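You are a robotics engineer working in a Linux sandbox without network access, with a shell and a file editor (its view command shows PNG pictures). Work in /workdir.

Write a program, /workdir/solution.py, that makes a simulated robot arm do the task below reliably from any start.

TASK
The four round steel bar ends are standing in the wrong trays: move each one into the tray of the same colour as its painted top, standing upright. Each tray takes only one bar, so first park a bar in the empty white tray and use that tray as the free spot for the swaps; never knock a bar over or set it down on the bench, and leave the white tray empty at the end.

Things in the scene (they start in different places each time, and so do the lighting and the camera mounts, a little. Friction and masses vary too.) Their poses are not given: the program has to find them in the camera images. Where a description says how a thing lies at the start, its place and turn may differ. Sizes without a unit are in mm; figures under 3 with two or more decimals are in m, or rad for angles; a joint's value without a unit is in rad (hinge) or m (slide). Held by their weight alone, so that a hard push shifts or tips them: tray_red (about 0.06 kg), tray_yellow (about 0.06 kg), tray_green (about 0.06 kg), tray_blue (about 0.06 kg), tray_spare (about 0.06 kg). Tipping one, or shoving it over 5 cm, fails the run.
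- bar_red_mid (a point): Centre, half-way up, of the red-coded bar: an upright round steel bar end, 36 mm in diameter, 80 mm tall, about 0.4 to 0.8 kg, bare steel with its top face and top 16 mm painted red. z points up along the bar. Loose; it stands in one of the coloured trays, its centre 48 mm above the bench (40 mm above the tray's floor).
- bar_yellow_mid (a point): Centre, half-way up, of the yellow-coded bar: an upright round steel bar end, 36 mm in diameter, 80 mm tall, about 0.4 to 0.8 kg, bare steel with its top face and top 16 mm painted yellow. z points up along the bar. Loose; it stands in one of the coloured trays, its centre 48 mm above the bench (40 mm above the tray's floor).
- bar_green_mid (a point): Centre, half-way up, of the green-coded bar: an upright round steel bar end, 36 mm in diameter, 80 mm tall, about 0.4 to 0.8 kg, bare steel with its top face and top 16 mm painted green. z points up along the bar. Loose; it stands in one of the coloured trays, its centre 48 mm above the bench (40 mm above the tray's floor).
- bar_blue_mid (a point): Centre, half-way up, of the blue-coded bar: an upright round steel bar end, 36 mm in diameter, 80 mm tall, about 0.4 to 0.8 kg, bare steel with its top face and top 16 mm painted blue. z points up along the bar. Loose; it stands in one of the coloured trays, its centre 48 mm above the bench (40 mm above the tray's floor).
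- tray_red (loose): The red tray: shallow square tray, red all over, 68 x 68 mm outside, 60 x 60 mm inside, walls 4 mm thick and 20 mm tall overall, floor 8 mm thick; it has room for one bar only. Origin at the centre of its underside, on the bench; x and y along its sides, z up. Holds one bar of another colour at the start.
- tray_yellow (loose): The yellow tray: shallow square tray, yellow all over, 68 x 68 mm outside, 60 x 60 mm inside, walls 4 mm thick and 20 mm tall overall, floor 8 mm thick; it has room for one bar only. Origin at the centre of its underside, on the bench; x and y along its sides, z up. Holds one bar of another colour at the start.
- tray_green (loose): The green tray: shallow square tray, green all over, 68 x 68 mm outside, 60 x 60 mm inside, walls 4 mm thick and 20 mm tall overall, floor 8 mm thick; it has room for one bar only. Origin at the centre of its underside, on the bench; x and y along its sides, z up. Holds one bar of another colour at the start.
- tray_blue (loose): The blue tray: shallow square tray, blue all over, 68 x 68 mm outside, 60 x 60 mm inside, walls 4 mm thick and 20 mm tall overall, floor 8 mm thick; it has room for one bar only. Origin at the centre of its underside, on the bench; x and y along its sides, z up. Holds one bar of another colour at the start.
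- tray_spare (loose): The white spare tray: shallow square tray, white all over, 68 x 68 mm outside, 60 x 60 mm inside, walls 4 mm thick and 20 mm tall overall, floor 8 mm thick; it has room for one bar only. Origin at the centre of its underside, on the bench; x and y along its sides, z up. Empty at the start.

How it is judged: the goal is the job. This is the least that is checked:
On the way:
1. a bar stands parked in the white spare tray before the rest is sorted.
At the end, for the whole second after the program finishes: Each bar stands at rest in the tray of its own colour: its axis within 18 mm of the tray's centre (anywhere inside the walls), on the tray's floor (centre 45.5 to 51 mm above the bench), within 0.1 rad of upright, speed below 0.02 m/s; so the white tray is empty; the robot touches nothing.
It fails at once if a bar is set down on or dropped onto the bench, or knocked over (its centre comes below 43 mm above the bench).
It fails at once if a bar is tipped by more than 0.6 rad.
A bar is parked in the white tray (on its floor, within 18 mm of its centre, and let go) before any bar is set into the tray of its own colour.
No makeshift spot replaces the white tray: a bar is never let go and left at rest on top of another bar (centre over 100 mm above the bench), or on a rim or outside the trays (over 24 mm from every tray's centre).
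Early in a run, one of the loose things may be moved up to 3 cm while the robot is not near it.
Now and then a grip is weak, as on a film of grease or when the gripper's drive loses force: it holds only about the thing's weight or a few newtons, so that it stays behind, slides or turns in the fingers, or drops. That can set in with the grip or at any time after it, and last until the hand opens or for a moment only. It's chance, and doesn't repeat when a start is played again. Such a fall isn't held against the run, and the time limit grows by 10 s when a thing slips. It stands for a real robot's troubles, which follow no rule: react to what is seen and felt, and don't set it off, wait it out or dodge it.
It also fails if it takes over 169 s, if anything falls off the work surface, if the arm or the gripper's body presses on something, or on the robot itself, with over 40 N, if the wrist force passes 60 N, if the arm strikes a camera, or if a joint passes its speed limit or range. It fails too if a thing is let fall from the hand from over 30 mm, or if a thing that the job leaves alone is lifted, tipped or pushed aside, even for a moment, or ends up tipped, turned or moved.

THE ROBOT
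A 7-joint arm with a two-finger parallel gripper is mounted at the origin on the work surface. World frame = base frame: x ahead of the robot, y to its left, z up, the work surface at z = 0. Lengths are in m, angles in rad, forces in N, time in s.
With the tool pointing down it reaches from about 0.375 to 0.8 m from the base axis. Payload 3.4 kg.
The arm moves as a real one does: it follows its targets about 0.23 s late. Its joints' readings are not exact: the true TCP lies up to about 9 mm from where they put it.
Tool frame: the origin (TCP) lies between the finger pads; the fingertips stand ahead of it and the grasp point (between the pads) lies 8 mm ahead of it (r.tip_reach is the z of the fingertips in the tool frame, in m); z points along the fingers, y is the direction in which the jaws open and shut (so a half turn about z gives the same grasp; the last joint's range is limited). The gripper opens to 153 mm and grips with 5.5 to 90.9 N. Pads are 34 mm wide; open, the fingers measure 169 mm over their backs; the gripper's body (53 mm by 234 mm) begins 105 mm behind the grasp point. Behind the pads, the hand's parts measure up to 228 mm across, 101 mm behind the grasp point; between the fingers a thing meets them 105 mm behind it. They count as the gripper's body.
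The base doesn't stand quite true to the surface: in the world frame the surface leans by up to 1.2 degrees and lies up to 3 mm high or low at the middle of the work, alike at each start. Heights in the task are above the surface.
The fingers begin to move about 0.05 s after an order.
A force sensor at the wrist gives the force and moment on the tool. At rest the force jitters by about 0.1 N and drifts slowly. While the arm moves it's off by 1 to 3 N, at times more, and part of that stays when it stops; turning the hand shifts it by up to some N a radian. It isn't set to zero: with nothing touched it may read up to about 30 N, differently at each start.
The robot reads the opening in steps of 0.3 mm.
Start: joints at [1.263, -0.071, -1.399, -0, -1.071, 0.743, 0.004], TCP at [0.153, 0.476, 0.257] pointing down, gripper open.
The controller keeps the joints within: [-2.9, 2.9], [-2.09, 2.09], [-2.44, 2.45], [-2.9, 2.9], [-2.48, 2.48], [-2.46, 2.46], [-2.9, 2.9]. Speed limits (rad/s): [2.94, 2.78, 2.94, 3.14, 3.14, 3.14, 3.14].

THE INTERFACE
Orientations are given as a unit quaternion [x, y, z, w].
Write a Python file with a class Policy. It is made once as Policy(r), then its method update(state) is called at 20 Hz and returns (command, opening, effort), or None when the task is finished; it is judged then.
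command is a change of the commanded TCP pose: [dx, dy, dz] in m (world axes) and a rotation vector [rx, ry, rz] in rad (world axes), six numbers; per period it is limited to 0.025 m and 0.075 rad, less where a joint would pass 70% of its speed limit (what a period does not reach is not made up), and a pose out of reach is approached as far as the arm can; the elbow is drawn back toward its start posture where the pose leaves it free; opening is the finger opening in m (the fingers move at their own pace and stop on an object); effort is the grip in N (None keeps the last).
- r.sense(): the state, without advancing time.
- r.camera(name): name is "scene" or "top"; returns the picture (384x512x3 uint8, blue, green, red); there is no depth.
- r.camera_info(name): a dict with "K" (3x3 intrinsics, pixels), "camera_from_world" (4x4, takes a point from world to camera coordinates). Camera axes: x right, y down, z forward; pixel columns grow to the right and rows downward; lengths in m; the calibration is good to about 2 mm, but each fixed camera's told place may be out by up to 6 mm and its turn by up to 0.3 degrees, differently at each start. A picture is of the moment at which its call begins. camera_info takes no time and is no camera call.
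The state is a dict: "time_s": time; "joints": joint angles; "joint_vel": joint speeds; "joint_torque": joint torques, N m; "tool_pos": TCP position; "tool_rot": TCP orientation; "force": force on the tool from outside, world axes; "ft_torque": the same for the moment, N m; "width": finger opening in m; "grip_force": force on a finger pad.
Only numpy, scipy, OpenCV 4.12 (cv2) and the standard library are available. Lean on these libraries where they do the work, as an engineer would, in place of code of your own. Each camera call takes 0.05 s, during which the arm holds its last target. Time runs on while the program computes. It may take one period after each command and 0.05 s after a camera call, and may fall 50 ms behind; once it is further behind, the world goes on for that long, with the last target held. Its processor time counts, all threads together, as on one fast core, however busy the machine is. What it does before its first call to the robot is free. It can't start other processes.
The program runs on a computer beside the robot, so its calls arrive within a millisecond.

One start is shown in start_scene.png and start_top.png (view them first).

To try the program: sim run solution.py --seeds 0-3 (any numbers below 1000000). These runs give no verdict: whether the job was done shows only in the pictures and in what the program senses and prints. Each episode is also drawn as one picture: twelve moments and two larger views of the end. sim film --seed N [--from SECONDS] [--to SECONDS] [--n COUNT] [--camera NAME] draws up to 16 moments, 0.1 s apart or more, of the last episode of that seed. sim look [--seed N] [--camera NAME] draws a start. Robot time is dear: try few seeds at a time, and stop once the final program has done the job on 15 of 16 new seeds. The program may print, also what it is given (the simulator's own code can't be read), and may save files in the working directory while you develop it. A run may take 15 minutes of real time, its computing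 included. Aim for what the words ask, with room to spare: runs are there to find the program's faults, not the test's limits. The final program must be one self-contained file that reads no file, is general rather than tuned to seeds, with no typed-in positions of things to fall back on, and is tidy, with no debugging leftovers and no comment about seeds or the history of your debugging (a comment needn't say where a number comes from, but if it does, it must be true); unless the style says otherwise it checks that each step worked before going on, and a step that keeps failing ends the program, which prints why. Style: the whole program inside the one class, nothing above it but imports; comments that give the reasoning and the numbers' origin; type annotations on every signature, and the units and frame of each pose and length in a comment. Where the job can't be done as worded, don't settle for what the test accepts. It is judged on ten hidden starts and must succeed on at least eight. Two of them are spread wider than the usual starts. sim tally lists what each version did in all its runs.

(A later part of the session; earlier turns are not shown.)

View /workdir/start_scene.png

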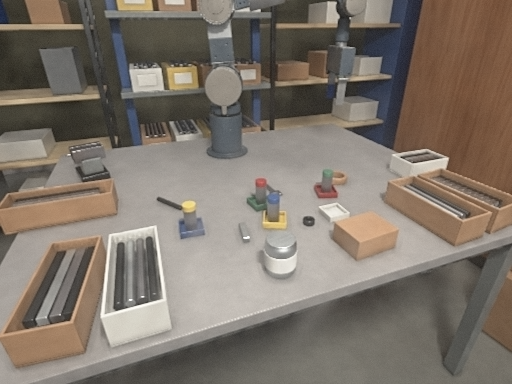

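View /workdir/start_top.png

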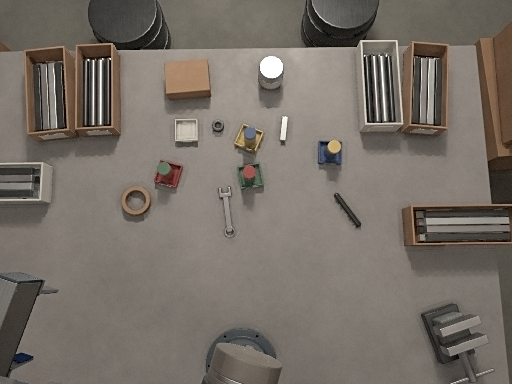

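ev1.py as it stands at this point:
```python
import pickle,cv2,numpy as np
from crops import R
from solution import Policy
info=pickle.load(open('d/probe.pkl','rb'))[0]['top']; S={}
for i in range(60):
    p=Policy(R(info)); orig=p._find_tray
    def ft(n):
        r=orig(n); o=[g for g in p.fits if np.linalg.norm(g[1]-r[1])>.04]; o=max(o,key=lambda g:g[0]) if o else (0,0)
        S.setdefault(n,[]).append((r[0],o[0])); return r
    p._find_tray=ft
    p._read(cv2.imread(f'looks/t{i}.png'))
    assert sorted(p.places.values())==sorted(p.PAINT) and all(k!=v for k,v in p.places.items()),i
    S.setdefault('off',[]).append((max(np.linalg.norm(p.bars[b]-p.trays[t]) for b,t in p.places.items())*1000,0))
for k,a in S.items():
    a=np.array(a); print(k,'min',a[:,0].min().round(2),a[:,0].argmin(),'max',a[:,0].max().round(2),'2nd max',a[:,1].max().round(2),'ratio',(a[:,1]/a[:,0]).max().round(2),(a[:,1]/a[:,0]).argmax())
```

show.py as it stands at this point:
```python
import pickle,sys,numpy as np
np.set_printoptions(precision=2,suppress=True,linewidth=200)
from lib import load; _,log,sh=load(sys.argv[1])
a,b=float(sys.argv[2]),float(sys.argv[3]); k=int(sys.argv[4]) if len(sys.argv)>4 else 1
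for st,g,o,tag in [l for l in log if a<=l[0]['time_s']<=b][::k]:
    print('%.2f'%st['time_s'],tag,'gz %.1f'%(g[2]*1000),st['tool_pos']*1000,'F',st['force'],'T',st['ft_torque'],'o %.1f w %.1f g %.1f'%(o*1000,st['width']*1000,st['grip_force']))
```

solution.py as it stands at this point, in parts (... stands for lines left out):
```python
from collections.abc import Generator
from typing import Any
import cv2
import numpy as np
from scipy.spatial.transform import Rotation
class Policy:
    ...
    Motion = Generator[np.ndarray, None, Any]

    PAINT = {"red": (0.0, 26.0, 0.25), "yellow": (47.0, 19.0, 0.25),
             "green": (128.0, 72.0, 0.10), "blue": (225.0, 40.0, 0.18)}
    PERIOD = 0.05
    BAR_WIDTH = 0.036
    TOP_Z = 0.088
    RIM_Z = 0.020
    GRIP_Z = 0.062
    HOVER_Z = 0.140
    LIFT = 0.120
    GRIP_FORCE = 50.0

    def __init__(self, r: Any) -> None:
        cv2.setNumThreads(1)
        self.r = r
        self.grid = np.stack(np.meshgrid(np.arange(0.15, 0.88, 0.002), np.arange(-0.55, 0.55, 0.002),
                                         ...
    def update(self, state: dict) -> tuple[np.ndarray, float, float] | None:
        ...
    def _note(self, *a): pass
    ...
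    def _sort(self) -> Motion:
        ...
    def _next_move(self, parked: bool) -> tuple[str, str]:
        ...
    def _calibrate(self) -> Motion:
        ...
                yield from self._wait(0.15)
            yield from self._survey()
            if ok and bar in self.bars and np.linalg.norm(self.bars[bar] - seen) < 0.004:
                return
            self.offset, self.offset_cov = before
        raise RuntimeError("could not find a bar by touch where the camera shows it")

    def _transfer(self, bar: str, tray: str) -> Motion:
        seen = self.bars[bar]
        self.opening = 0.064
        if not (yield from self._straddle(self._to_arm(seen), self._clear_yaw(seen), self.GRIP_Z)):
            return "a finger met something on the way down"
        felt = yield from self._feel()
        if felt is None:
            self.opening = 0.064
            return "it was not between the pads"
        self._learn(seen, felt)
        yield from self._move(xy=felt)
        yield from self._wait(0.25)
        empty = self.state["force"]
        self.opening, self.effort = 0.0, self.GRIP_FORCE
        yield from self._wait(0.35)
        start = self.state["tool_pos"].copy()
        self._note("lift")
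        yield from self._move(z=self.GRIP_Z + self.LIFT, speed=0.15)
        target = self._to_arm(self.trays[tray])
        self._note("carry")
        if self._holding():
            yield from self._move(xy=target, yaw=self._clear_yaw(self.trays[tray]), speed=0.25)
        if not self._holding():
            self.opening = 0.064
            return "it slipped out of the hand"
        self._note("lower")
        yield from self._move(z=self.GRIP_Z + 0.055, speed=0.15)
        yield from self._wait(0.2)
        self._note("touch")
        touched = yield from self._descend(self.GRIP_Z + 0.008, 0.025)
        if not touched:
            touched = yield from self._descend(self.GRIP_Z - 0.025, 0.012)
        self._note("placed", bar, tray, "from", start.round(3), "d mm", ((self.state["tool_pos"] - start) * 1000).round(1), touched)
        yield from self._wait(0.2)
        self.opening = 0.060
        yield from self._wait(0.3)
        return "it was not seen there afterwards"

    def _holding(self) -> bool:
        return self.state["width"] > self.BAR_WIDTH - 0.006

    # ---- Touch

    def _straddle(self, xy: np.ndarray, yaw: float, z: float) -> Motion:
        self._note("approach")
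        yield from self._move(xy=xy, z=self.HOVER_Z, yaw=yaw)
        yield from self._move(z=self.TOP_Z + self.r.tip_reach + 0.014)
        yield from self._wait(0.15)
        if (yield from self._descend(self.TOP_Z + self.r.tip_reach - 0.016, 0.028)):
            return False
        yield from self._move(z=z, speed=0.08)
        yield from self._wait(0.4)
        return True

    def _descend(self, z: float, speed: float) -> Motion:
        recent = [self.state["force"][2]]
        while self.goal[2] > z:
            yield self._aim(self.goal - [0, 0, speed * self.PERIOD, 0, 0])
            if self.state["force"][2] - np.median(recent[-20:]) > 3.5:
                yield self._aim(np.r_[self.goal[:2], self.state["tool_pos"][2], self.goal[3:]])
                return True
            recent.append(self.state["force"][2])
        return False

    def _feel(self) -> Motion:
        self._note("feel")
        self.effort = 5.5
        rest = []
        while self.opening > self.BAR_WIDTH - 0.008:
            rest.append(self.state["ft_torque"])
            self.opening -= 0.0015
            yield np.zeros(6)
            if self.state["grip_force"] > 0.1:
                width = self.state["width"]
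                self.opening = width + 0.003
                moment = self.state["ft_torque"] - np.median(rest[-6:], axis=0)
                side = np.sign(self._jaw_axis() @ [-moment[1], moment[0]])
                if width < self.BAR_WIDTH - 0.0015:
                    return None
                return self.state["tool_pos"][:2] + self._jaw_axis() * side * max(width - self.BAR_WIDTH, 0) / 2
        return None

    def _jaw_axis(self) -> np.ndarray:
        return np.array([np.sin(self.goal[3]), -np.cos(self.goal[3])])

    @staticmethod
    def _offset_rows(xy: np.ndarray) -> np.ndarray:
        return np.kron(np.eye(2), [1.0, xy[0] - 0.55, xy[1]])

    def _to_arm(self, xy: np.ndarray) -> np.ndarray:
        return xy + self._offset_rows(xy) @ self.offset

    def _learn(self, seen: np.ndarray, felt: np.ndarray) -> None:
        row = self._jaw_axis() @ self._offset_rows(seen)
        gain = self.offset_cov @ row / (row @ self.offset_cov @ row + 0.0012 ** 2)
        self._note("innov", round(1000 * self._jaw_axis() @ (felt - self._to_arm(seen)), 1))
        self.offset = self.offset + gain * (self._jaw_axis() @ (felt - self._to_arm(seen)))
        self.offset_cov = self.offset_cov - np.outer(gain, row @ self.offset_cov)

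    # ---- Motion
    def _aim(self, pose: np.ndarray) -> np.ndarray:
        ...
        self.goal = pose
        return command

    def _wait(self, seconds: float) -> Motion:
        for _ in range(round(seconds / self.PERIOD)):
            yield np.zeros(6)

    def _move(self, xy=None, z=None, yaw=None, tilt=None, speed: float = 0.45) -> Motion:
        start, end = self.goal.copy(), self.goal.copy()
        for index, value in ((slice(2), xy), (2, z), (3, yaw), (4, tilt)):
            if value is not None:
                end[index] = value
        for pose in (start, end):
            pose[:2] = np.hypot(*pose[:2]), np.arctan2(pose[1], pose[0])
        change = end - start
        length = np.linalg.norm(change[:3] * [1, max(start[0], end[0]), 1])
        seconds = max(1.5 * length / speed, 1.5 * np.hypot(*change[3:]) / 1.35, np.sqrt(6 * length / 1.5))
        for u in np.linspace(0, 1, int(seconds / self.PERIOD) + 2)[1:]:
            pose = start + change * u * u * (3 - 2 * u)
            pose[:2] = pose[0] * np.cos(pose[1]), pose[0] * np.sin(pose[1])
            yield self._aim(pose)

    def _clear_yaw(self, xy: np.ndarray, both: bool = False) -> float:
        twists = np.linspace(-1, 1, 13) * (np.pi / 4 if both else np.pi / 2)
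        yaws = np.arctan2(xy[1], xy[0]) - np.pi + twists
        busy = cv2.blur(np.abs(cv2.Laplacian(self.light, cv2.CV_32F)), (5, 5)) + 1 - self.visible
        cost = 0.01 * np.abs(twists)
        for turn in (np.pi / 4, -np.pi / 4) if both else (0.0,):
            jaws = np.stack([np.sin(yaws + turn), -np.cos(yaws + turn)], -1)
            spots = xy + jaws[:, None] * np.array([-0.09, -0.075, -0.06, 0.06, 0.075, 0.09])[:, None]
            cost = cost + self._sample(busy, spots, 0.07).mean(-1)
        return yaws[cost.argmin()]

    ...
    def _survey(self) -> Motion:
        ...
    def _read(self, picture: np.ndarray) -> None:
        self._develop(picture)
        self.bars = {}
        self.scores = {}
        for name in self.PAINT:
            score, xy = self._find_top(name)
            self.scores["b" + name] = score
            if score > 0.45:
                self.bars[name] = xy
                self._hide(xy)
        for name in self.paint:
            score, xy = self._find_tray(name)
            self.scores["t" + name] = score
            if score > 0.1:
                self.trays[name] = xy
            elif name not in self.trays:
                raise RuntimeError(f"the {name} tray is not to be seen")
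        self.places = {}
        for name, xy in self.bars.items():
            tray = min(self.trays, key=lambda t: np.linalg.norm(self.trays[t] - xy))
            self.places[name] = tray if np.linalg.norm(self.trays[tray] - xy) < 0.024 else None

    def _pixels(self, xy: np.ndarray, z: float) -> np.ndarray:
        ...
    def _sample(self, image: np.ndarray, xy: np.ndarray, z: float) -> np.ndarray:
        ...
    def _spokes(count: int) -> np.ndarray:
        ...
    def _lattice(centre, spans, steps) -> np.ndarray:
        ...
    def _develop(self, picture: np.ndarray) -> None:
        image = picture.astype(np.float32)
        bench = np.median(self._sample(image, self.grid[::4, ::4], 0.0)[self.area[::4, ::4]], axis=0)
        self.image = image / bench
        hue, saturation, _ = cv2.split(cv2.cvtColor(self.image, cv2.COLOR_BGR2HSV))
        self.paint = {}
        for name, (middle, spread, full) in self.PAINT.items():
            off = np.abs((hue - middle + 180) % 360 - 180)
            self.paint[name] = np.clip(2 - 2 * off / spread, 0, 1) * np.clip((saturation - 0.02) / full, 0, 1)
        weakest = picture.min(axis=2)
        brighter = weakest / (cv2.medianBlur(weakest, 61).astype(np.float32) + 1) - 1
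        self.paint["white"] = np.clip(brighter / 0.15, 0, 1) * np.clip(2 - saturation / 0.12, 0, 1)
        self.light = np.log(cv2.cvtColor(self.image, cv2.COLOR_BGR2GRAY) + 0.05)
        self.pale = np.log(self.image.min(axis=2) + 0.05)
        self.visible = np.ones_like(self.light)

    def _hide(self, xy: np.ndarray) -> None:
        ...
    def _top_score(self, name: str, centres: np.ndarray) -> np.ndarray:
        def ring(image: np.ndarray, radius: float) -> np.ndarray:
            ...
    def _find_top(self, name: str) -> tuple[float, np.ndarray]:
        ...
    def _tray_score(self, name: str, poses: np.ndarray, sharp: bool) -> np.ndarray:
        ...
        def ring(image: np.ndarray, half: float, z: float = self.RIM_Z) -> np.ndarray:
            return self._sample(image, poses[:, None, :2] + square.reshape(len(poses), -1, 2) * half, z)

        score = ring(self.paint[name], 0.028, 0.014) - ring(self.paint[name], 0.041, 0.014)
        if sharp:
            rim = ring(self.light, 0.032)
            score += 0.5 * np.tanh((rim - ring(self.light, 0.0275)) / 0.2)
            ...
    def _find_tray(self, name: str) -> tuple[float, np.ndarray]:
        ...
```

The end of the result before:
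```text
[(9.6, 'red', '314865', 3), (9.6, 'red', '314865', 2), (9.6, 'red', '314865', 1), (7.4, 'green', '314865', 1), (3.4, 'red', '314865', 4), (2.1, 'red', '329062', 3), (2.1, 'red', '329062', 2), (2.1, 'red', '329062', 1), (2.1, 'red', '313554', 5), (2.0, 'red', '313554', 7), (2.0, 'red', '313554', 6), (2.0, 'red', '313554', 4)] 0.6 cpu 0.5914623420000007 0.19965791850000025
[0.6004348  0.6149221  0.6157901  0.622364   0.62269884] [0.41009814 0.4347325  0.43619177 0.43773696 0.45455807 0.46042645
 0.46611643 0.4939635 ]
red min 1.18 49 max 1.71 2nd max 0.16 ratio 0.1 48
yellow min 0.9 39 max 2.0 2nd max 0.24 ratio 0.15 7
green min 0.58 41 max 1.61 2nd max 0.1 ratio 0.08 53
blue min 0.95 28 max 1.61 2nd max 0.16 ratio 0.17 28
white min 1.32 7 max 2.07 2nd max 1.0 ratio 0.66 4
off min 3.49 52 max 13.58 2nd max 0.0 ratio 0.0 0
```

```bash
cd /workdir; python3 - <<'E'
s=open('solution.py').read()
a=s.index("    def _transfer("); b=s.index("    # ---- Touch")
s=s[:a]+'''    def _transfer(self, bar: str, tray: str) -> Motion:
        seen = self.bars[bar]
        level = self.GRIP_Z - (0.0 if self.places[bar] else self.FLOOR_Z)
        self.opening = self.OPEN
        if not (yield from self._straddle(self._to_arm(seen), self._clear_yaw(seen), level)):
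            return "a finger met something on the way down"
        felt = yield from self._feel()
        if felt is None:
            yield from self._let_go()
            return "it was not between the pads"
        if self.places[bar]:
            self._learn(seen, felt)
        yield from self._move(xy=felt)
        for _ in range(3):
            if (yield from self._lift(level)):
                trouble = yield from self._deliver(tray)
                yield from self._let_go()
                return trouble
            print(f"{self.state['time_s']:.1f} s: weak grip on the {bar} bar")
            if not self._holding():
                break
            yield from self._lower(level - 0.002)
            yield from self._let_go()
            if not (yield from self._straddle(felt, self.goal[3], level)):
                break
        yield from self._let_go()
        return "it would not stay in the hand"

    def _lift(self, level: float) -> Motion:
        yield from self._wait(0.25)
        empty = self.state["force"][2]
        self.opening, self.effort = 0.0, self.GRIP_FORCE
        yield from self._wait(0.35)
        self._note("lift")
        self.start = self.state["tool_pos"].copy()
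        loads = []
        for command in self._move(z=self.GRIP_Z + self.LIFT, speed=0.15):
            yield command
            rise = self.state["tool_pos"][2] - level
            if rise > 0.005:
                loads.append(empty - self.state["force"][2])
            light = len(loads) >= 3 and np.mean(loads[-3:]) < 1.5 and rise < 0.04
            if light or not self._firm():
                yield self._halt()
                yield from self._wait(0.25)
                return False
        return True

    def _deliver(self, tray: str) -> Motion:
        self.slipped = False
        for second_try in (False, True):
            target = self._to_arm(self.trays[tray])
            self._note("carry")
            yield from self._while_held(self._move(xy=target, z=self.GRIP_Z + self.LIFT, speed=0.25,
                                                   yaw=self._clear_yaw(self.trays[tray]),
                                                   bow=self._clear_bow(target)))
            self._note("lower")
            yield from self._while_held(self._lower(self.GRIP_Z - 0.016))
            if not self._holding():
                return "it slipped out of the hand"
            early = self.state["tool_pos"][2] - self.GRIP_Z
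            self._note("placed", tray, "early mm", round(early * 1000, 1))
            if second_try or self.slipped or not 0.007 < early < 0.018:
                return "it was not seen there afterwards"
            print(f"{self.state['time_s']:.1f} s: touched down at rim height, looking at the {tray} tray again")
            yield from self._move(z=self.GRIP_Z + self.LIFT, speed=0.15)
            yield from self._survey()

    def _lower(self, lowest: float) -> Motion:
        if self.goal[2] > self.GRIP_Z + 0.055:
            yield from self._move(z=self.GRIP_Z + 0.055, speed=0.15)
            yield from self._wait(0.2)
        self._note("touch")
        yield from self._descend(lowest, 0.025, self.GRIP_Z + 0.008)
        yield from self._wait(0.2)

    def _let_go(self) -> Motion:
        self._note("open")
        self.opening = self.OPEN
        yield from self._wait(0.35)

    def _while_held(self, motion: Motion) -> Motion:
        for command in motion:
            yield command
            self.slipped = self.slipped or not self._firm()
            if not self._holding():
                return

    def _holding(self) -> bool:
        return self.state["width"] > self.BAR_WIDTH - 0.006

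    def _firm(self) -> bool:
        return self._holding() and self.state["grip_force"] > 0.7 * self.GRIP_FORCE

'''+s[b:]
a=s.index("    def _straddle("); b=s.index("    def _feel")
s=s[:a]+'''    def _straddle(self, xy: np.ndarray, yaw: float, z: float) -> Motion:
        self._note("approach")
        brink = self.TOP_Z + self.r.tip_reach + z - self.GRIP_Z if z < self.GRIP_Z else self.TOP_Z + self.r.tip_reach
        if self.goal[2] > self.HOVER_Z:
            yield from self._move(xy=xy, z=self.HOVER_Z, yaw=yaw)
            yield from self._move(z=brink + 0.014)
            yield from self._wait(0.15)
        if (yield from self._descend(brink - 0.016, 0.028)):
            return False
        yield from self._move(z=z, speed=0.08)
        yield from self._wait(0.4)
        return True

    def _descend(self, z: float, speed: float, creep_below: float = 0.0) -> Motion:
        recent = [self.state["force"][2]]
        while self.goal[2] > z:
            step = (speed if self.goal[2] > creep_below else 0.012) * self.PERIOD
            yield self._aim(self.goal - [0, 0, step, 0, 0])
            if self.state["force"][2] - np.median(recent[-20:]) > 3.5:
                yield self._halt()
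                return True
            recent.append(self.state["force"][2])
        return False

    def _halt(self) -> np.ndarray:
        z = np.clip(self.state["tool_pos"][2], self.goal[2] - 0.02, self.goal[2] + 0.02)
        return self._aim(np.r_[self.goal[:2], z, self.goal[3:]])

'''+s[b:]
a=s.index("    def _move("); b=s.index("    def _clear_yaw")
s=s[:a]+'''    def _path(self, end: np.ndarray, bow: float, u: np.ndarray) -> np.ndarray:
        ends = np.array([self.goal, end])
        ends[:, :2] = np.c_[np.hypot(ends[:, 0], ends[:, 1]), np.arctan2(ends[:, 1], ends[:, 0])]
        poses = ends[0] + u[:, None] * (ends[1] - ends[0])
        poses[:, :2] = poses[:, :1] * np.c_[np.cos(poses[:, 1]), np.sin(poses[:, 1])]
        chord = end[:2] - self.goal[:2]
        poses[:, :2] += np.outer(4 * u * (1 - u), bow * chord[::-1] * [-1, 1])
        return poses

    def _move(self, xy=None, z=None, yaw=None, tilt=None, speed: float = 0.45, bow: float = 0.0) -> Motion:
        end = self.goal.copy()
        for index, value in ((slice(2), xy), (2, z), (3, yaw), (4, tilt)):
            if value is not None:
                end[index] = value
        length = np.linalg.norm(np.diff(self._path(end, bow, np.linspace(0, 1, 21))[:, :3], axis=0), axis=1).sum()
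        turn = np.linalg.norm(end[3:] - self.goal[3:])
        seconds = max(1.5 * length / speed, 1.5 * turn / 1.35, np.sqrt(6 * length / 1.5))
        u = np.linspace(0, 1, int(seconds / self.PERIOD) + 2)[1:]
        for pose in self._path(end, bow, u * u * (3 - 2 * u)):
            yield self._aim(pose)

    def _clear_bow(self, xy: np.ndarray) -> float:
        costs = {}
        for bow in np.linspace(-0.4, 0.4, 17):
            path = self._path(np.r_[xy, self.goal[2:]], bow, np.linspace(0, 1, 40))[:, :2]
            reach = np.linalg.norm(path, axis=1)
            if bow == 0 or (reach.min() > 0.385 and reach.max() < 0.74):
                steps = np.linalg.norm(np.diff(path, axis=0), axis=1)
                under = self._sample(self.clutter, path[1:, None] + self._spokes(8) * 0.025, self.RIM_Z).mean(-1)
                near_bar = sum(np.linalg.norm(path[1:] - bar, axis=1) < 0.06 for bar in self.bars.values())
                costs[bow] = steps @ (0.1 + under + near_bar)
        return min(costs, key=costs.get)

'''+s[b:]
s=s.replace("        busy = cv2.blur(np.abs(cv2.Laplacian(self.light, cv2.CV_32F)), (5, 5)) + 1 - self.visible\n","")
s=s.replace("self._sample(busy, spots, 0.07)","self._sample(self.clutter + 1 - self.visible, spots, 0.07)")
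s=s.replace("        self.visible = np.ones_like(self.light)","        self.clutter = cv2.blur(np.abs(cv2.Laplacian(self.light, cv2.CV_32F)), (5, 5))\n        self.visible = np.ones_like(self.light)")
s=s.replace("    RIM_Z = 0.020\n","    RIM_Z = 0.020\n    FLOOR_Z = 0.008\n    OPEN = 0.064\n")
s=s.replace("np.linalg.norm(self.trays[tray] - xy) < 0.024","np.linalg.norm(self.trays[tray] - xy) < 0.042")
s=s.replace("score += 0.5 * np.tanh((rim - ring(self.light, 0.0275)) / 0.2)","score += (1.0 if name == 'white' else 0.5) * np.tanh((rim - ring(self.light, 0.0275)) / 0.2)")
open('solution.py','w').write(s)
E
python3 ev1.py; cat solution.py wrap.txt > dev.py; time sim run dev.py --seeds 3-8
```

```text
red min 1.18 49 max 1.71 2nd max 0.16 ratio 0.1 48
yellow min 0.9 39 max 2.0 2nd max 0.24 ratio 0.15 7
green min 0.58 41 max 1.61 2nd max 0.1 ratio 0.08 53
blue min 0.95 28 max 1.61 2nd max 0.16 ratio 0.17 28
white min 1.52 55 max 2.35 2nd max 0.82 ratio 0.5 55
off min 3.49 52 max 13.58 2nd max 0.0 ratio 0.0 0
seed 3: ran (126.65 s, 1.7 s of it while the program computed)
  peaks (forces smoothed over 0.04 s; joint_speed as a share of its limit): {'wrist_N': 17.31, 'joint_speed': 0.41}
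  printed:
    d/run_327707.pkl
    0.1 r>g(4) y>b(4) g>r(2) b>y(5) [0.92, 0.91, 0.83, 0.87, 1.53, 1.07, 1.35, 1.57, 1.79] 
       6.1 innov -2.9
       9.8 innov 5.5
    12.3 r>g(3) y>b(4) g>r(2) b>y(3) [0.9, 0.92, 0.84, 0.86, 1.55, 1.16, 1.34, 1.57, 1.72] {'white': 22}
       18.1 innov -0.6
       25.1 placed white early mm -0.3
    27.8 r>g(3) y>w(1) g>r(2) b>y(5) [0.9, 0.89, 0.83, 0.88, 1.54, 1.05, 1.33, 1.55, 0.74] 
       33.9 innov 0.2
       40.8 placed blue early mm -0.2
    43.9 r>g(4) y>w(1) g>r(2) b>b(3) [0.91, 0.89, 0.83, 0.89, 1.56, 1.57, 1.3, 1.67, 0.76] 
       49.3 innov -0.3
       56.5 placed yellow early mm 1.6
    60.0 r>g(3) y>y(4) g>r(2) b>b(3) [0.9, 0.89, 0.83, 0.9, 1.54, 1.37, 1.34, 1.68, 1.73] 
       65.2 innov -0.0
       71.8 placed white early mm 0.5
    74.5 r>w(2) y>y(4) g>r(2) b>b(3) [0.87, 0.9, 0.84, 0.89, 1.55, 1.37, 1.23, 1.68, 0.68] 
       81.4 innov 0.2
       82.82 WEAK lift 6.0874648875324056 0.030171
    83.1 s: weak grip on the green bar
    87.1 r>w(2) y>y(4) g>r(5) b>b(3) [0.87, 0.9, 0.86, 0.9, 1.52, 1.35, 1.22, 1.68, 0.68] 
    87.1 s: green bar did not reach the green tray: it would not stay in the hand
       94.0 innov -1.3
       103.8 placed green early mm -2.8
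    106.5 r>w(2) y>y(4) g>g(3) b>b(3) [0.87, 0.9, 0.84, 0.9, 1.35, 1.34, 1.4, 1.67, 0.7] 
       111.8 innov -1.0
       120.9 placed red early mm 3.6
    125.2 r>r(2) y>y(4) g>g(2) b>b(3) [0.83, 0.89, 0.83, 0.9, 1.53, 1.37, 1.39, 1.67, 1.72] 
    All four bars seen in their own trays at 125.2 s.
seed 4: ran (118.22 s, 1.52 s of it while the program computed)
  peaks (forces smoothed over 0.04 s; joint_speed as a share of its limit): {'wrist_N': 15.72, 'joint_speed': 0.42}
  printed:
    d/run_323717.pkl
    0.1 r>g(5) y>b(4) g>r(5) b>y(6) [0.88, 0.93, 0.78, 0.69, 1.59, 1.54, 1.35, 1.4, 1.6] 
       6.3 innov 0.2
       9.7 innov 10.6
    13.1 r>g(5) y>b(4) g>r(4) b>y(6) [0.88, 0.92, 0.75, 0.66, 1.56, 1.5, 1.34, 1.4, 1.58] {'white': 20}
       18.4 innov -0.9
       25.5 placed white early mm 0.7
    28.5 r>g(5) y>b(5) g>w(3) b>y(6) [0.87, 0.93, 0.57, 0.67, 1.47, 1.53, 1.34, 1.38, 0.6] 
       34.8 innov -5.9
       43.6 placed red early mm -2.1
    46.3 r>r(7) y>b(4) g>w(3) b>y(6) [0.77, 0.92, 0.57, 0.67, 1.61, 1.53, 1.32, 1.41, 0.59] 
       51.9 innov 0.1
       59.9 placed green early mm 3.0
    64.0 r>r(8) y>b(4) g>g(2) b>y(6) [0.77, 0.93, 0.76, 0.67, 1.6, 1.58, 1.54, 1.4, 1.57] 
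       69.9 innov -0.6
       77.4 placed white early mm -0.6
    80.4 r>r(8) y>b(5) g>g(2) b>w(2) [0.76, 0.91, 0.75, 0.6, 1.6, 1.65, 1.55, 1.4, 0.67] 
       87.3 innov -0.7
       95.0 placed yellow early mm -1.6
    98.3 r>r(7) y>y(1) g>g(2) b>w(2) [0.77, 0.71, 0.74, 0.58, 1.59, 1.61, 1.54, 1.28, 0.62] 
       103.9 innov -1.4
       112.5 placed blue early mm 3.4
    116.7 r>r(7) y>y(2) g>g(1) b>b(2) [0.76, 0.69, 0.75, 0.94, 1.59, 1.6, 1.54, 1.48, 1.58] 
    All four bars seen in their own trays at 116.7 s.
seed 5: ran (117.07 s, 1.57 s of it while the program computed)
  peaks (forces smoothed over 0.04 s; joint_speed as a share of its limit): {'wrist_N': 16.26, 'joint_speed': 0.44}
  printed:
    d/run_320675.pkl
    0.1 r>b(8) y>g(5) g>y(3) b>r(3) [0.9, 0.94, 0.87, 0.87, 1.4, 1.82, 1.45, 1.33, 2.2] 
       6.5 innov -6.5
       10.5 innov -0.0
    13.5 r>b(8) y>g(4) g>y(3) b>r(5) [0.9, 0.95, 0.88, 0.88, 1.39, 1.83, 1.47, 1.33, 2.18] {'white': 28}
       20.2 innov 0.7
       27.3 placed white early mm 1.3
    31.0 r>b(7) y>w(2) g>y(3) b>r(3) [0.91, 0.95, 0.88, 0.87, 1.38, 1.82, 1.34, 1.32, 1.36] 
       35.8 innov 3.1
       44.3 placed green early mm 2.3
    48.3 r>b(8) y>w(2) g>g(2) b>r(5) [0.91, 0.95, 0.92, 0.88, 1.38, 1.89, 1.49, 1.33, 1.36] 
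       54.7 innov 0.6
       63.1 placed yellow early mm -2.2
    65.5 r>b(7) y>y(3) g>g(2) b>r(4) [0.9, 0.9, 0.93, 0.88, 1.39, 1.86, 1.48, 1.33, 2.18] 
       71.1 innov -1.0
       78.5 placed white early mm 2.1
    82.3 r>w(5) y>y(1) g>g(2) b>r(4) [0.87, 0.92, 0.92, 0.87, 1.36, 1.84, 1.49, 1.28, 1.56] 
       87.7 innov 1.2
       94.4 placed blue early mm 1.1
    97.4 r>w(5) y>y(3) g>g(2) b>b(7) [0.88, 0.91, 0.92, 0.79, 1.27, 1.86, 1.48, 1.45, 1.54] 
       103.8 innov 0.2
       112.8 placed red early mm -1.6
    115.6 r>r(8) y>y(2) g>g(2) b>b(7) [0.77, 0.91, 0.94, 0.79, 1.43, 1.86, 1.48, 1.45, 2.18] {'red': 9}
    All four bars seen in their own trays at 115.6 s.
seed 6: ran (122.7 s, 1.5 s of it while the program computed)
  peaks (forces smoothed over 0.04 s; joint_speed as a share of its limit): {'wrist_N': 18.72, 'joint_speed': 0.41}
  printed:
    d/run_312013.pkl
    0.1 r>g(3) y>b(5) g>r(3) b>y(2) [0.77, 0.93, 0.63, 0.77, 1.6, 1.21, 1.25, 1.34, 1.64] 
       8.0 innov -2.5
       11.7 innov 4.5
    16.0 r>g(3) y>b(6) g>r(3) b>y(2) [0.75, 0.91, 0.65, 0.77, 1.62, 1.23, 1.26, 1.25, 1.76] {'blue': 4, 'white': 24}
       23.3 innov 0.2
       24.22 WEAK lift 38.079503774642944 0.035244
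       30.2 placed white early mm 1.6
    34.1 r>g(3) y>w(2) g>r(3) b>y(1) [0.76, 0.87, 0.65, 0.75, 1.62, 1.18, 1.26, 1.32, 0.91] 
       39.0 innov 5.0
       47.7 placed blue early mm 4.1
    52.3 r>g(1) y>w(2) g>r(4) b>b(5) [0.76, 0.87, 0.66, 0.77, 1.57, 1.66, 1.33, 1.41, 0.88] 
       58.7 innov 2.2
       67.2 placed yellow early mm -2.1
    69.8 r>g(2) y>y(3) g>r(4) b>b(6) [0.77, 0.89, 0.64, 0.75, 1.54, 1.51, 1.28, 1.44, 1.77] 
       75.6 innov -2.1
       83.9 placed white early mm 2.1
    87.9 r>w(1) y>y(3) g>r(3) b>b(5) [0.83, 0.88, 0.65, 0.76, 1.62, 1.54, 1.43, 1.4, 0.9] 
       93.5 innov 0.3
       100.1 placed green early mm 1.4
    103.4 r>w(1) y>y(3) g>g(2) b>b(5) [0.83, 0.87, 0.73, 0.79, 1.44, 1.55, 1.52, 1.4, 0.86] 
       109.8 innov -2.0
       110.66 WEAK lift 36.194905042648315 0.035511
       118.4 placed red early mm 4.0
    121.2 r>r(4) y>y(3) g>g(3) b>b(5) [0.58, 0.87, 0.73, 0.78, 1.62, 1.52, 1.54, 1.42, 1.76] 
    All four bars seen in their own trays at 121.2 s.
seed 7: ran (120.82 s, 1.57 s of it while the program computed)
  peaks (forces smoothed over 0.04 s; joint_speed as a share of its limit): {'wrist_N': 18.11, 'joint_speed': 0.41}
  printed:
    d/run_316933.pkl
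    0.1 r>g(4) y>b(13) g>r(6) b>y(4) [0.9, 0.94, 0.86, 0.85, 1.52, 1.64, 1.38, 1.48, 1.65] 
       6.0 innov -5.2
       9.8 innov 3.8
    12.5 r>g(4) y>b(12) g>r(6) b>y(4) [0.9, 0.94, 0.87, 0.85, 1.52, 1.63, 1.44, 1.45, 1.71] {'white': 16}
       18.0 innov 0.0
       25.2 placed white early mm 0.6
    28.0 r>g(4) y>w(1) g>r(6) b>y(4) [0.9, 0.86, 0.87, 0.85, 1.53, 1.61, 1.43, 1.3, 0.62] {'blue': 6}
       34.8 innov -2.8
       44.5 placed blue early mm -2.8
    47.3 r>g(4) y>w(1) g>r(6) b>b(2) [0.9, 0.86, 0.85, 0.82, 1.52, 1.66, 1.38, 1.4, 0.65] 
       52.8 innov 0.3
       60.7 placed yellow early mm 3.8
    65.1 r>g(4) y>y(3) g>r(6) b>b(2) [0.89, 0.92, 0.86, 0.83, 1.51, 1.67, 1.43, 1.42, 1.71] 
       71.6 innov 2.0
       79.4 placed white early mm -1.8
    82.2 r>g(4) y>y(3) g>w(4) b>b(2) [0.89, 0.92, 0.83, 0.83, 1.31, 1.66, 1.44, 1.4, 0.68] 
       88.7 innov 1.3
       96.1 placed red early mm 0.6
    100.0 r>r(1) y>y(3) g>w(4) b>b(2) [0.82, 0.92, 0.83, 0.83, 1.51, 1.68, 1.36, 1.42, 0.68] 
       105.5 innov 0.3
       106.10 WEAK lift 30.791349643841386 0.035511
    106.5 s: weak grip on the green bar
       115.4 placed green early mm 2.7
    119.3 r>r(1) y>y(3) g>g(1) b>b(2) [0.83, 0.91, 0.85, 0.83, 1.51, 1.68, 1.57, 1.39, 1.71] 
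    All four bars seen in their own trays at 119.3 s.
seed 8: ran (118.31 s, 1.56 s of it while the program computed)
  peaks (forces smoothed over 0.04 s; joint_speed as a share of its limit): {'wrist_N': 17.96, 'joint_speed': 0.42}
  printed:
    d/run_307903.pkl
    0.1 r>b(1) y>g(5) g>y(0) b>r(5) [0.9, 0.93, 0.82, 0.77, 1.49, 1.89, 1.44, 1.43, 2.0] 
       7.0 innov 2.3
       10.7 innov 5.8
    14.7 r>b(1) y>g(7) g>y(0) b>r(4) [0.9, 0.94, 0.81, 0.77, 1.45, 2.0, 1.35, 1.46, 2.11] {'white': 16}
       20.9 innov 0.2
       27.9 placed white early mm -0.6
    30.9 r>b(1) y>w(5) g>y(0) b>r(5) [0.92, 0.87, 0.81, 0.76, 1.42, 2.0, 1.26, 1.46, 0.97] 
       37.1 innov -1.3
       44.3 placed green early mm 0.1
    47.8 r>b(2) y>w(5) g>g(1) b>r(5) [0.91, 0.86, 0.91, 0.77, 1.4, 1.97, 1.51, 1.49, 0.95] 
       53.4 innov 1.8
       60.9 placed yellow early mm 1.5
    64.5 r>b(2) y>y(3) g>g(1) b>r(4) [0.92, 0.92, 0.92, 0.78, 1.48, 2.01, 1.51, 1.47, 2.11] 
       70.0 innov -1.4
       76.8 placed white early mm 1.0
    79.9 r>b(2) y>y(3) g>g(2) b>w(1) [0.91, 0.91, 0.9, 0.87, 1.31, 2.02, 1.52, 1.47, 1.23] 
       86.8 innov -0.7
       95.9 placed red early mm -2.1
    98.9 r>r(2) y>y(3) g>g(1) b>w(1) [0.74, 0.92, 0.91, 0.87, 1.45, 2.02, 1.51, 1.17, 1.32] 
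       104.6 innov -1.3
       112.5 placed blue early mm 3.1
    116.8 r>r(3) y>y(3) g>g(1) b>b(4) [0.75, 0.92, 0.9, 0.78, 1.48, 2.01, 1.51, 1.51, 2.11] 
    All four bars seen in their own trays at 116.8 s.
seed 3 drawn, picture: /workdir/pics/film_12_3.png
seed 4 drawn, picture: /workdir/pics/film_12_4.png
seed 5 drawn, picture: /workdir/pics/film_12_5.png
seed 6 drawn, picture: /workdir/pics/film_12_6.png
seed 7 drawn, picture: /workdir/pics/film_12_7.png
seed 8 drawn, picture: /workdir/pics/film_12_8.png
6 run

real	3m15.593s
user	0m0.034s
sys	0m0.000s
```

```bash
cd /workdir; python3 show.py d/run_327707.pkl 81.9 83.5 1| cut -c1-130; echo;  python3 show.py d/run_312013.pkl 24 25 1| cut -c1-130; echo;  python3 show.py d/run_312013.pkl 110.5 111.6 1| cut -c1-130; echo; python3 show.py d/run_316933.pkl 105.9 109.5 2| cut -c1-130; sim film --seed 3 --from 82 --to 83.5 --n 8
```

```text
81.92 innov gz 62.0 [ 626.63 -235.69   62.46] F [ 5.24 -0.41  1.62] T [-0.18 -0.02 -0.02] o 0.0 w 35.2 g 50.0
81.97 innov gz 62.0 [ 626.65 -235.71   62.48] F [ 5.28 -0.46  1.97] T [-0.17 -0.02 -0.01] o 0.0 w 35.2 g 50.0
82.02 innov gz 62.0 [ 626.63 -235.73   62.47] F [ 4.71 -1.61  1.44] T [-0.55  0.1  -0.01] o 0.0 w 35.2 g 48.1
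82.07 lift gz 62.6 [ 626.61 -235.73   62.45] F [ 4.91 -1.63  1.22] T [-0.48  0.06 -0.02] o 0.0 w 35.2 g 44.4
82.12 lift gz 64.4 [ 626.61 -235.73   62.44] F [ 4.78 -1.74  1.6 ] T [-0.5   0.07 -0.01] o 0.0 w 35.2 g 44.0
82.17 lift gz 67.2 [ 626.61 -235.74   62.45] F [ 5.04 -1.74  1.06] T [-0.52  0.04 -0.01] o 0.0 w 35.2 g 43.9
82.22 lift gz 70.9 [ 626.61 -235.7    62.49] F [ 5.72 -1.66 -0.65] T [-0.45 -0.11 -0.01] o 0.0 w 35.2 g 43.9
82.27 lift gz 75.5 [ 626.49 -235.64   62.55] F [ 5.54 -0.79 -4.19] T [-0.18 -0.15 -0.01] o 0.0 w 35.2 g 43.9
82.32 lift gz 80.8 [ 626.22 -235.56   63.01] F [ 6.09 -0.51 -4.26] T [-0.14 -0.19 -0.02] o 0.0 w 35.2 g 43.9
82.37 lift gz 86.7 [ 625.81 -235.4    64.33] F [ 5.67 -0.09 -4.27] T [-0.12 -0.16 -0.02] o 0.0 w 35.2 g 43.9
82.42 lift gz 93.1 [ 625.51 -235.23   66.72] F [ 5.93 -0.37 -4.41] T [-0.13 -0.1  -0.02] o 0.0 w 35.2 g 43.9
82.47 lift gz 100.0 [ 625.51 -235.19   70.27] F [ 5.61 -0.64 -4.12] T [-0.16 -0.02 -0.02] o 0.0 w 35.2 g 43.9
82.52 lift gz 107.1 [ 625.73 -235.24   74.86] F [ 5.63 -0.56 -4.9 ] T [-0.17 -0.   -0.02] o 0.0 w 35.2 g 43.9
82.57 lift gz 114.5 [ 626.09 -235.33   80.24] F [ 4.8  -0.86 -5.23] T [-0.15 -0.   -0.03] o 0.0 w 35.2 g 43.9
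82.62 lift gz 122.0 [ 626.46 -235.45   86.23] F [ 4.87 -0.96 -4.55] T [-0.14 -0.02 -0.02] o 0.0 w 35.2 g 43.9
82.67 lift gz 129.5 [ 626.8  -235.52   92.68] F [ 4.65 -1.39 -4.06] T [-0.15 -0.02 -0.03] o 0.0 w 35.2 g 43.9
82.72 lift gz 136.9 [ 627.   -235.59   99.41] F [ 4.42 -0.35 -3.92] T [-0.04 -0.05 -0.02] o 0.0 w 35.2 g 43.9
82.77 lift gz 144.0 [ 627.19 -235.6   106.4 ] F [ 5.43 -0.19 -3.91] T [ 0.03 -0.1  -0.03] o 0.0 w 34.7 g 43.9
82.82 lift gz 124.0 [ 627.39 -235.62  113.59] F [5.77 0.58 9.85] T [-0.75  0.14 -0.  ] o 0.0 w 30.2 g 6.1
82.87 lift gz 124.0 [ 627.74 -235.72  121.1 ] F [ 5.85 -0.39  0.81] T [-0.04 -0.09 -0.03] o 0.0 w 11.2 g 0.0
82.92 lift gz 124.0 [ 628.22 -235.91  128.39] F [ 4.79 -0.57  1.65] T [ 0.   -0.   -0.02] o 0.0 w 4.0 g 0.0
82.97 lift gz 124.0 [ 630.02 -236.58  133.21] F [ 6.37 -0.63  3.2 ] T [-0.05 -0.16 -0.02] o 0.0 w 1.3 g 0.0
83.02 lift gz 124.0 [ 630.42 -236.73  133.95] F [ 6.06 -0.07  1.69] T [-0.04 -0.13 -0.02] o 0.0 w 0.5 g 0.0
83.07 lift gz 124.0 [ 629.21 -236.26  132.  ] F [5.6  0.11 0.9 ] T [-0.04 -0.09 -0.03] o 0.0 w 0.5 g 0.0
83.12 open gz 124.0 [ 627.5  -235.65  128.9 ] F [ 6.49  0.38 -0.13] T [-0.03 -0.08 -0.03] o 64.0 w 0.5 g 0.0
83.17 open gz 124.0 [ 625.92 -235.05  125.95] F [ 6.21  0.07 -0.37] T [-0.03 -0.06 -0.02] o 64.0 w 0.5 g 0.0
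83.22 open gz 124.0 [ 624.92 -234.69  123.95] F [ 5.6  -0.21 -0.11] T [-0.02 -0.05 -0.02] o 64.0 w 5.3 g 0.0
83.27 open gz 124.0 [ 624.69 -234.61  123.1 ] F [ 5.71  0.08 -0.39] T [-0.02 -0.06 -0.03] o 64.0 w 14.2 g 0.0
83.32 open gz 124.0 [ 625.05 -234.74  123.08] F [5.96 0.01 0.18] T [-0.03 -0.09 -0.02] o 64.0 w 24.6 g 0.0
83.37 open gz 124.0 [ 625.46 -234.87  123.32] F [ 5.53 -0.02  0.14] T [-0.03 -0.09 -0.02] o 64.0 w 35.2 g 0.0
83.42 open gz 124.0 [ 625.79 -235.    123.59] F [ 5.91 -0.41 -0.04] T [-0.03 -0.09 -0.02] o 64.0 w 46.5 g 0.0
83.47 survey gz 125.2 [ 626.09 -235.13  123.85] F [ 6.09 -0.47  0.26] T [-0.04 -0.1  -0.02] o 64.0 w 56.9 g 0.0

24.02 lift gz 67.2 [ 558.73 -320.93   62.51] F [-7.01 13.66  3.53] T [0.05 0.23 0.5 ] o 0.0 w 35.2 g 50.0
24.07 lift gz 70.9 [ 558.71 -320.9    62.48] F [-6.67 13.45  3.75] T [0.02 0.12 0.49] o 0.0 w 35.2 g 50.0
24.12 lift gz 75.5 [ 558.65 -320.77   62.52] F [-6.01 14.56 -2.22] T [ 0.33 -0.01  0.49] o 0.0 w 35.2 g 50.0
24.17 lift gz 80.8 [ 558.28 -320.43   62.82] F [-6.26 14.69 -2.54] T [0.36 0.01 0.49] o 0.0 w 35.2 g 40.4
24.22 lift gz 86.7 [ 557.76 -320.04   63.99] F [-6.52 14.8  -2.72] T [0.4  0.05 0.49] o 0.0 w 35.2 g 38.1
24.27 lift gz 93.1 [ 557.44 -319.78   66.28] F [-6.43 15.02 -5.  ] T [0.39 0.14 0.49] o 0.0 w 35.2 g 50.0
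24.32 lift gz 100.0 [ 557.36 -319.71   69.71] F [-6.4  15.52 -4.35] T [0.42 0.13 0.5 ] o 0.0 w 35.2 g 50.0
24.37 lift gz 107.1 [ 557.67 -319.85   74.28] F [-6.18 15.21 -4.1 ] T [0.4  0.1  0.49] o 0.0 w 35.2 g 50.0
24.42 lift gz 114.5 [ 558.16 -320.12   79.79] F [-6.76 15.08 -4.3 ] T [0.38 0.1  0.48] o 0.0 w 35.2 g 50.0
24.47 lift gz 122.0 [ 558.61 -320.41   85.92] F [-6.78 15.01 -4.45] T [0.39 0.09 0.5 ] o 0.0 w 35.2 g 50.0
24.52 lift gz 129.5 [ 558.98 -320.62   92.48] F [-6.33 14.88 -4.02] T [0.38 0.1  0.49] o 0.0 w 35.2 g 50.0
24.57 lift gz 136.9 [ 559.23 -320.76   99.35] F [-6.02 14.86 -3.31] T [0.38 0.1  0.48] o 0.0 w 35.2 g 50.0
24.62 lift gz 144.0 [ 559.37 -320.82  106.36] F [-6.34 16.3  -3.13] T [0.39 0.09 0.5 ] o 0.0 w 35.2 g 50.0
24.67 lift gz 150.9 [ 559.45 -320.86  113.51] F [-6.7  15.95 -4.  ] T [0.39 0.11 0.5 ] o 0.0 w 35.2 g 50.0
24.72 lift gz 157.3 [ 559.46 -320.88  120.68] F [-7.01 15.07 -3.3 ] T [0.39 0.11 0.48] o 0.0 w 35.2 g 50.0
24.77 lift gz 163.2 [ 559.48 -320.89  127.88] F [-7.24 14.68 -3.58] T [0.39 0.11 0.49] o 0.0 w 35.2 g 50.0
24.82 lift gz 168.5 [ 559.5  -320.91  135.02] F [-6.85 14.45 -2.51] T [0.39 0.1  0.49] o 0.0 w 35.2 g 50.0
24.87 lift gz 173.1 [ 559.53 -320.91  141.97] F [-6.14 15.08 -4.03] T [0.39 0.11 0.49] o 0.0 w 35.2 g 50.0
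24.92 lift gz 176.8 [ 559.58 -320.94  148.69] F [-5.42 14.78 -3.07] T [0.4  0.11 0.5 ] o 0.0 w 35.2 g 50.0
24.97 lift gz 179.6 [ 559.61 -320.95  155.05] F [-5.65 14.73 -3.36] T [0.4 0.1 0.5] o 0.0 w 35.2 g 50.0

110.51 lift gz 62.6 [ 390.82 -230.52   62.39] F [-6.04 15.35 -1.42] T [0.35 0.   0.57] o 0.0 w 35.2 g 50.0
110.56 lift gz 64.4 [ 390.76 -230.49   62.39] F [-5.76 14.97 -1.74] T [0.37 0.03 0.57] o 0.0 w 35.2 g 50.0
110.61 lift gz 67.2 [ 390.71 -230.46   62.4 ] F [-5.99 15.14 -1.77] T [0.38 0.04 0.56] o 0.0 w 35.2 g 40.1
110.66 lift gz 70.9 [ 390.68 -230.42   62.47] F [-5.64 15.25 -1.69] T [0.38 0.   0.57] o 0.0 w 35.5 g 36.2
110.71 lift gz 75.5 [ 390.55 -230.35   62.67] F [-5.46 15.17 -2.02] T [ 0.39 -0.01  0.56] o 0.0 w 35.5 g 35.8
110.76 lift gz 80.8 [ 390.21 -230.16   63.34] F [-5.51 15.35 -2.38] T [0.4  0.   0.57] o 0.0 w 35.5 g 35.7
110.81 lift gz 86.7 [ 389.77 -229.9    64.82] F [-5.82 15.77 -2.46] T [0.43 0.03 0.57] o 0.0 w 35.5 g 35.7
110.86 lift gz 93.1 [ 389.59 -229.79   67.33] F [-6.23 15.45 -2.11] T [0.48 0.04 0.56] o 0.0 w 35.5 g 35.7
110.91 lift gz 100.0 [ 389.58 -229.81   70.8 ] F [-6.16 15.65 -3.98] T [0.44 0.11 0.56] o 0.0 w 35.2 g 50.0
110.96 lift gz 107.1 [ 389.74 -229.92   75.16] F [-6.39 15.25 -4.42] T [0.42 0.13 0.55] o 0.0 w 35.2 g 50.0
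111.01 lift gz 114.5 [ 390.1  -230.15   80.36] F [-6.1  15.36 -4.04] T [0.41 0.1  0.56] o 0.0 w 35.2 g 50.0
111.06 lift gz 122.0 [ 390.49 -230.37   86.19] F [-6.16 15.25 -4.86] T [0.42 0.1  0.56] o 0.0 w 35.2 g 50.0
111.11 lift gz 129.5 [ 390.8  -230.57   92.54] F [-6.21 15.25 -3.86] T [0.42 0.1  0.56] o 0.0 w 35.2 g 50.0
111.16 lift gz 136.9 [ 391.07 -230.71   99.28] F [-5.83 15.3  -4.06] T [0.42 0.11 0.56] o 0.0 w 35.2 g 50.0
111.21 lift gz 144.0 [ 391.25 -230.84  106.24] F [-5.35 15.18 -3.87] T [0.43 0.1  0.57] o 0.0 w 35.2 g 50.0
111.26 lift gz 150.9 [ 391.35 -230.89  113.38] F [-5.49 14.53 -4.79] T [0.42 0.11 0.56] o 0.0 w 35.2 g 50.0
111.31 lift gz 157.3 [ 391.43 -230.94  120.6 ] F [-6.01 14.59 -3.65] T [0.42 0.1  0.55] o 0.0 w 35.2 g 50.0
111.36 lift gz 163.2 [ 391.46 -230.95  127.82] F [-6.34 15.22 -3.72] T [0.42 0.1  0.56] o 0.0 w 35.2 g 50.0
111.41 lift gz 168.5 [ 391.5  -230.94  134.97] F [-6.62 15.4  -3.95] T [0.42 0.13 0.56] o 0.0 w 35.2 g 50.0
111.46 lift gz 173.1 [ 391.54 -230.99  141.96] F [-6.7  15.42 -3.75] T [0.42 0.11 0.56] o 0.0 w 35.2 g 50.0
111.51 lift gz 176.8 [ 391.54 -230.99  148.67] F [-6.19 15.09 -3.52] T [0.42 0.09 0.56] o 0.0 w 35.2 g 50.0
111.56 lift gz 179.6 [ 391.57 -231.01  155.  ] F [-6.02 15.95 -3.37] T [0.43 0.12 0.56] o 0.0 w 35.2 g 50.0

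105.90 innov gz 62.0 [422.62  88.42  62.38] F [  3.64 -13.31   1.76] T [-0.87 -0.24  0.07] o 0.0 w 35.2 g 49.9
106.00 innov gz 62.0 [422.62  88.46  62.39] F [  3.89 -13.32   0.88] T [-0.83 -0.24  0.07] o 0.0 w 35.2 g 49.9
106.10 lift gz 62.6 [422.69  88.63  62.43] F [  3.58 -13.02   0.43] T [-0.71 -0.22  0.07] o 0.0 w 35.5 g 30.8
106.20 lift gz 62.4 [422.67  88.71  62.44] F [  3.85 -12.85  -0.69] T [-0.7  -0.26  0.07] o 0.0 w 35.5 g 29.9
106.30 lift gz 62.4 [422.62  88.79  62.5 ] F [  3.98 -12.52  -2.18] T [-0.57 -0.27  0.08] o 0.0 w 35.5 g 29.9
106.40 lift gz 62.4 [422.67  88.81  62.64] F [  3.91 -12.32  -2.09] T [-0.55 -0.24  0.08] o 0.0 w 35.5 g 29.9
106.50 touch gz 61.2 [422.71  88.84  62.75] F [  3.48 -12.12  -2.09] T [-0.51 -0.21  0.08] o 0.0 w 35.5 g 29.9
106.60 touch gz 60.0 [422.72  88.84  62.78] F [  3.8  -12.25  -2.09] T [-0.51 -0.2   0.08] o 0.0 w 35.5 g 29.9
106.70 touch gz 59.4 [422.76  88.86  62.76] F [  2.69 -11.83  -0.46] T [-0.42  0.06  0.07] o 0.0 w 35.5 g 29.9
106.80 touch gz 59.4 [422.92  88.92  62.45] F [  1.97 -10.39   3.92] T [-0.06  0.26  0.06] o 0.0 w 35.5 g 29.9
106.90 open gz 59.4 [423.06  89.06  61.52] F [  2.35 -10.     3.84] T [-0.    0.17  0.06] o 64.0 w 35.5 g 29.9
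107.00 open gz 59.4 [423.    89.02  60.63] F [  3.28 -11.58   0.86] T [-0.28 -0.08  0.06] o 64.0 w 40.3 g 0.0
107.10 open gz 59.4 [422.75  88.97  60.12] F [  3.3  -11.78   0.49] T [-0.29 -0.08  0.07] o 64.0 w 58.2 g 0.0
107.20 open gz 59.4 [422.75  88.99  60.05] F [  3.33 -11.61   0.66] T [-0.3  -0.09  0.07] o 64.0 w 63.3 g 0.0
107.30 approach gz 61.3 [422.79  88.99  60.06] F [  3.35 -11.73   0.83] T [-0.3  -0.09  0.07] o 64.0 w 63.8 g 0.0
107.40 approach gz 62.0 [422.79  88.98  60.06] F [  3.22 -11.76   0.72] T [-0.29 -0.09  0.08] o 64.0 w 64.1 g 0.0
107.50 approach gz 62.0 [422.9  89.   60.2] F [  3.64 -11.65   0.81] T [-0.29 -0.1   0.07] o 64.0 w 64.1 g 0.0
107.60 approach gz 62.0 [422.84  89.    61.14] F [  3.43 -11.66   0.43] T [-0.29 -0.08  0.07] o 64.0 w 64.1 g 0.0
107.70 approach gz 62.0 [423.07  89.04  62.08] F [  3.48 -11.72   0.69] T [-0.3  -0.09  0.08] o 64.0 w 64.1 g 0.0
107.80 approach gz 62.0 [423.09  89.04  62.47] F [  3.4  -11.54   0.91] T [-0.3  -0.09  0.07] o 64.0 w 64.1 g 0.0
107.90 approach gz 62.0 [422.93  89.02  62.53] F [  3.11 -11.42   0.57] T [-0.29 -0.09  0.06] o 64.0 w 64.1 g 0.0
108.00 approach gz 62.0 [422.85  89.    62.54] F [  3.18 -11.42   0.6 ] T [-0.29 -0.09  0.06] o 64.0 w 64.1 g 0.0
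108.10 approach gz 62.0 [422.81  88.99  62.57] F [  3.19 -11.49   0.63] T [-0.29 -0.08  0.06] o 0.0 w 64.1 g 0.0
108.20 approach gz 62.0 [422.8   89.01  62.59] F [  3.31 -11.5    0.5 ] T [-0.29 -0.09  0.07] o 0.0 w 50.2 g 0.0
108.30 approach gz 62.0 [422.77  88.99  62.64] F [  2.99 -10.2    2.07] T [-0.12 -0.1   0.07] o 0.0 w 35.2 g 49.9
108.40 lift gz 62.6 [422.78  89.    62.65] F [  2.97 -10.67  -0.37] T [-0.13 -0.05  0.06] o 0.0 w 35.2 g 49.9
108.50 lift gz 67.2 [422.77  88.99  62.64] F [  2.95 -10.65  -0.36] T [-0.13 -0.05  0.07] o 0.0 w 35.2 g 49.9
108.60 lift gz 75.5 [422.44  88.91  62.78] F [  3.79 -11.42  -7.37] T [-0.26 -0.19  0.06] o 0.0 w 35.2 g 49.9
108.70 lift gz 86.7 [421.02  88.55  64.66] F [  3.2  -12.02  -8.03] T [-0.31 -0.08  0.07] o 0.0 w 35.2 g 49.9
108.80 lift gz 100.0 [421.16  88.54  70.63] F [  2.99 -11.52  -7.74] T [-0.3  -0.1   0.08] o 0.0 w 35.2 g 49.9
108.90 lift gz 114.5 [422.2   88.75  80.52] F [  3.48 -11.77  -7.16] T [-0.29 -0.13  0.08] o 0.0 w 35.2 g 49.9
109.00 lift gz 129.5 [423.04  88.89  92.78] F [  3.92 -11.92  -7.05] T [-0.3  -0.13  0.06] o 0.0 w 35.2 g 49.9
109.10 lift gz 144.0 [423.41  88.95 106.37] F [  2.83 -12.55  -6.81] T [-0.29 -0.11  0.07] o 0.0 w 35.2 g 49.9
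109.20 lift gz 157.3 [423.52  88.96 120.62] F [  2.1  -11.96  -6.02] T [-0.3  -0.1   0.07] o 0.0 w 35.2 g 49.9
109.30 lift gz 168.5 [423.6   88.99 134.97] F [  3.01 -12.27  -6.51] T [-0.31 -0.11  0.07] o 0.0 w 35.2 g 49.9
109.40 lift gz 176.8 [423.65  88.98 148.66] F [  3.41 -11.88  -6.24] T [-0.3  -0.11  0.07] o 0.0 w 35.2 g 49.9
109.50 lift gz 181.4 [423.7   89.01 160.89] F [  3.7  -11.59  -6.2 ] T [-0.29 -0.11  0.07] o 0.0 w 35.2 g 49.9
picture: /workdir/pics/part_1_3.png
```

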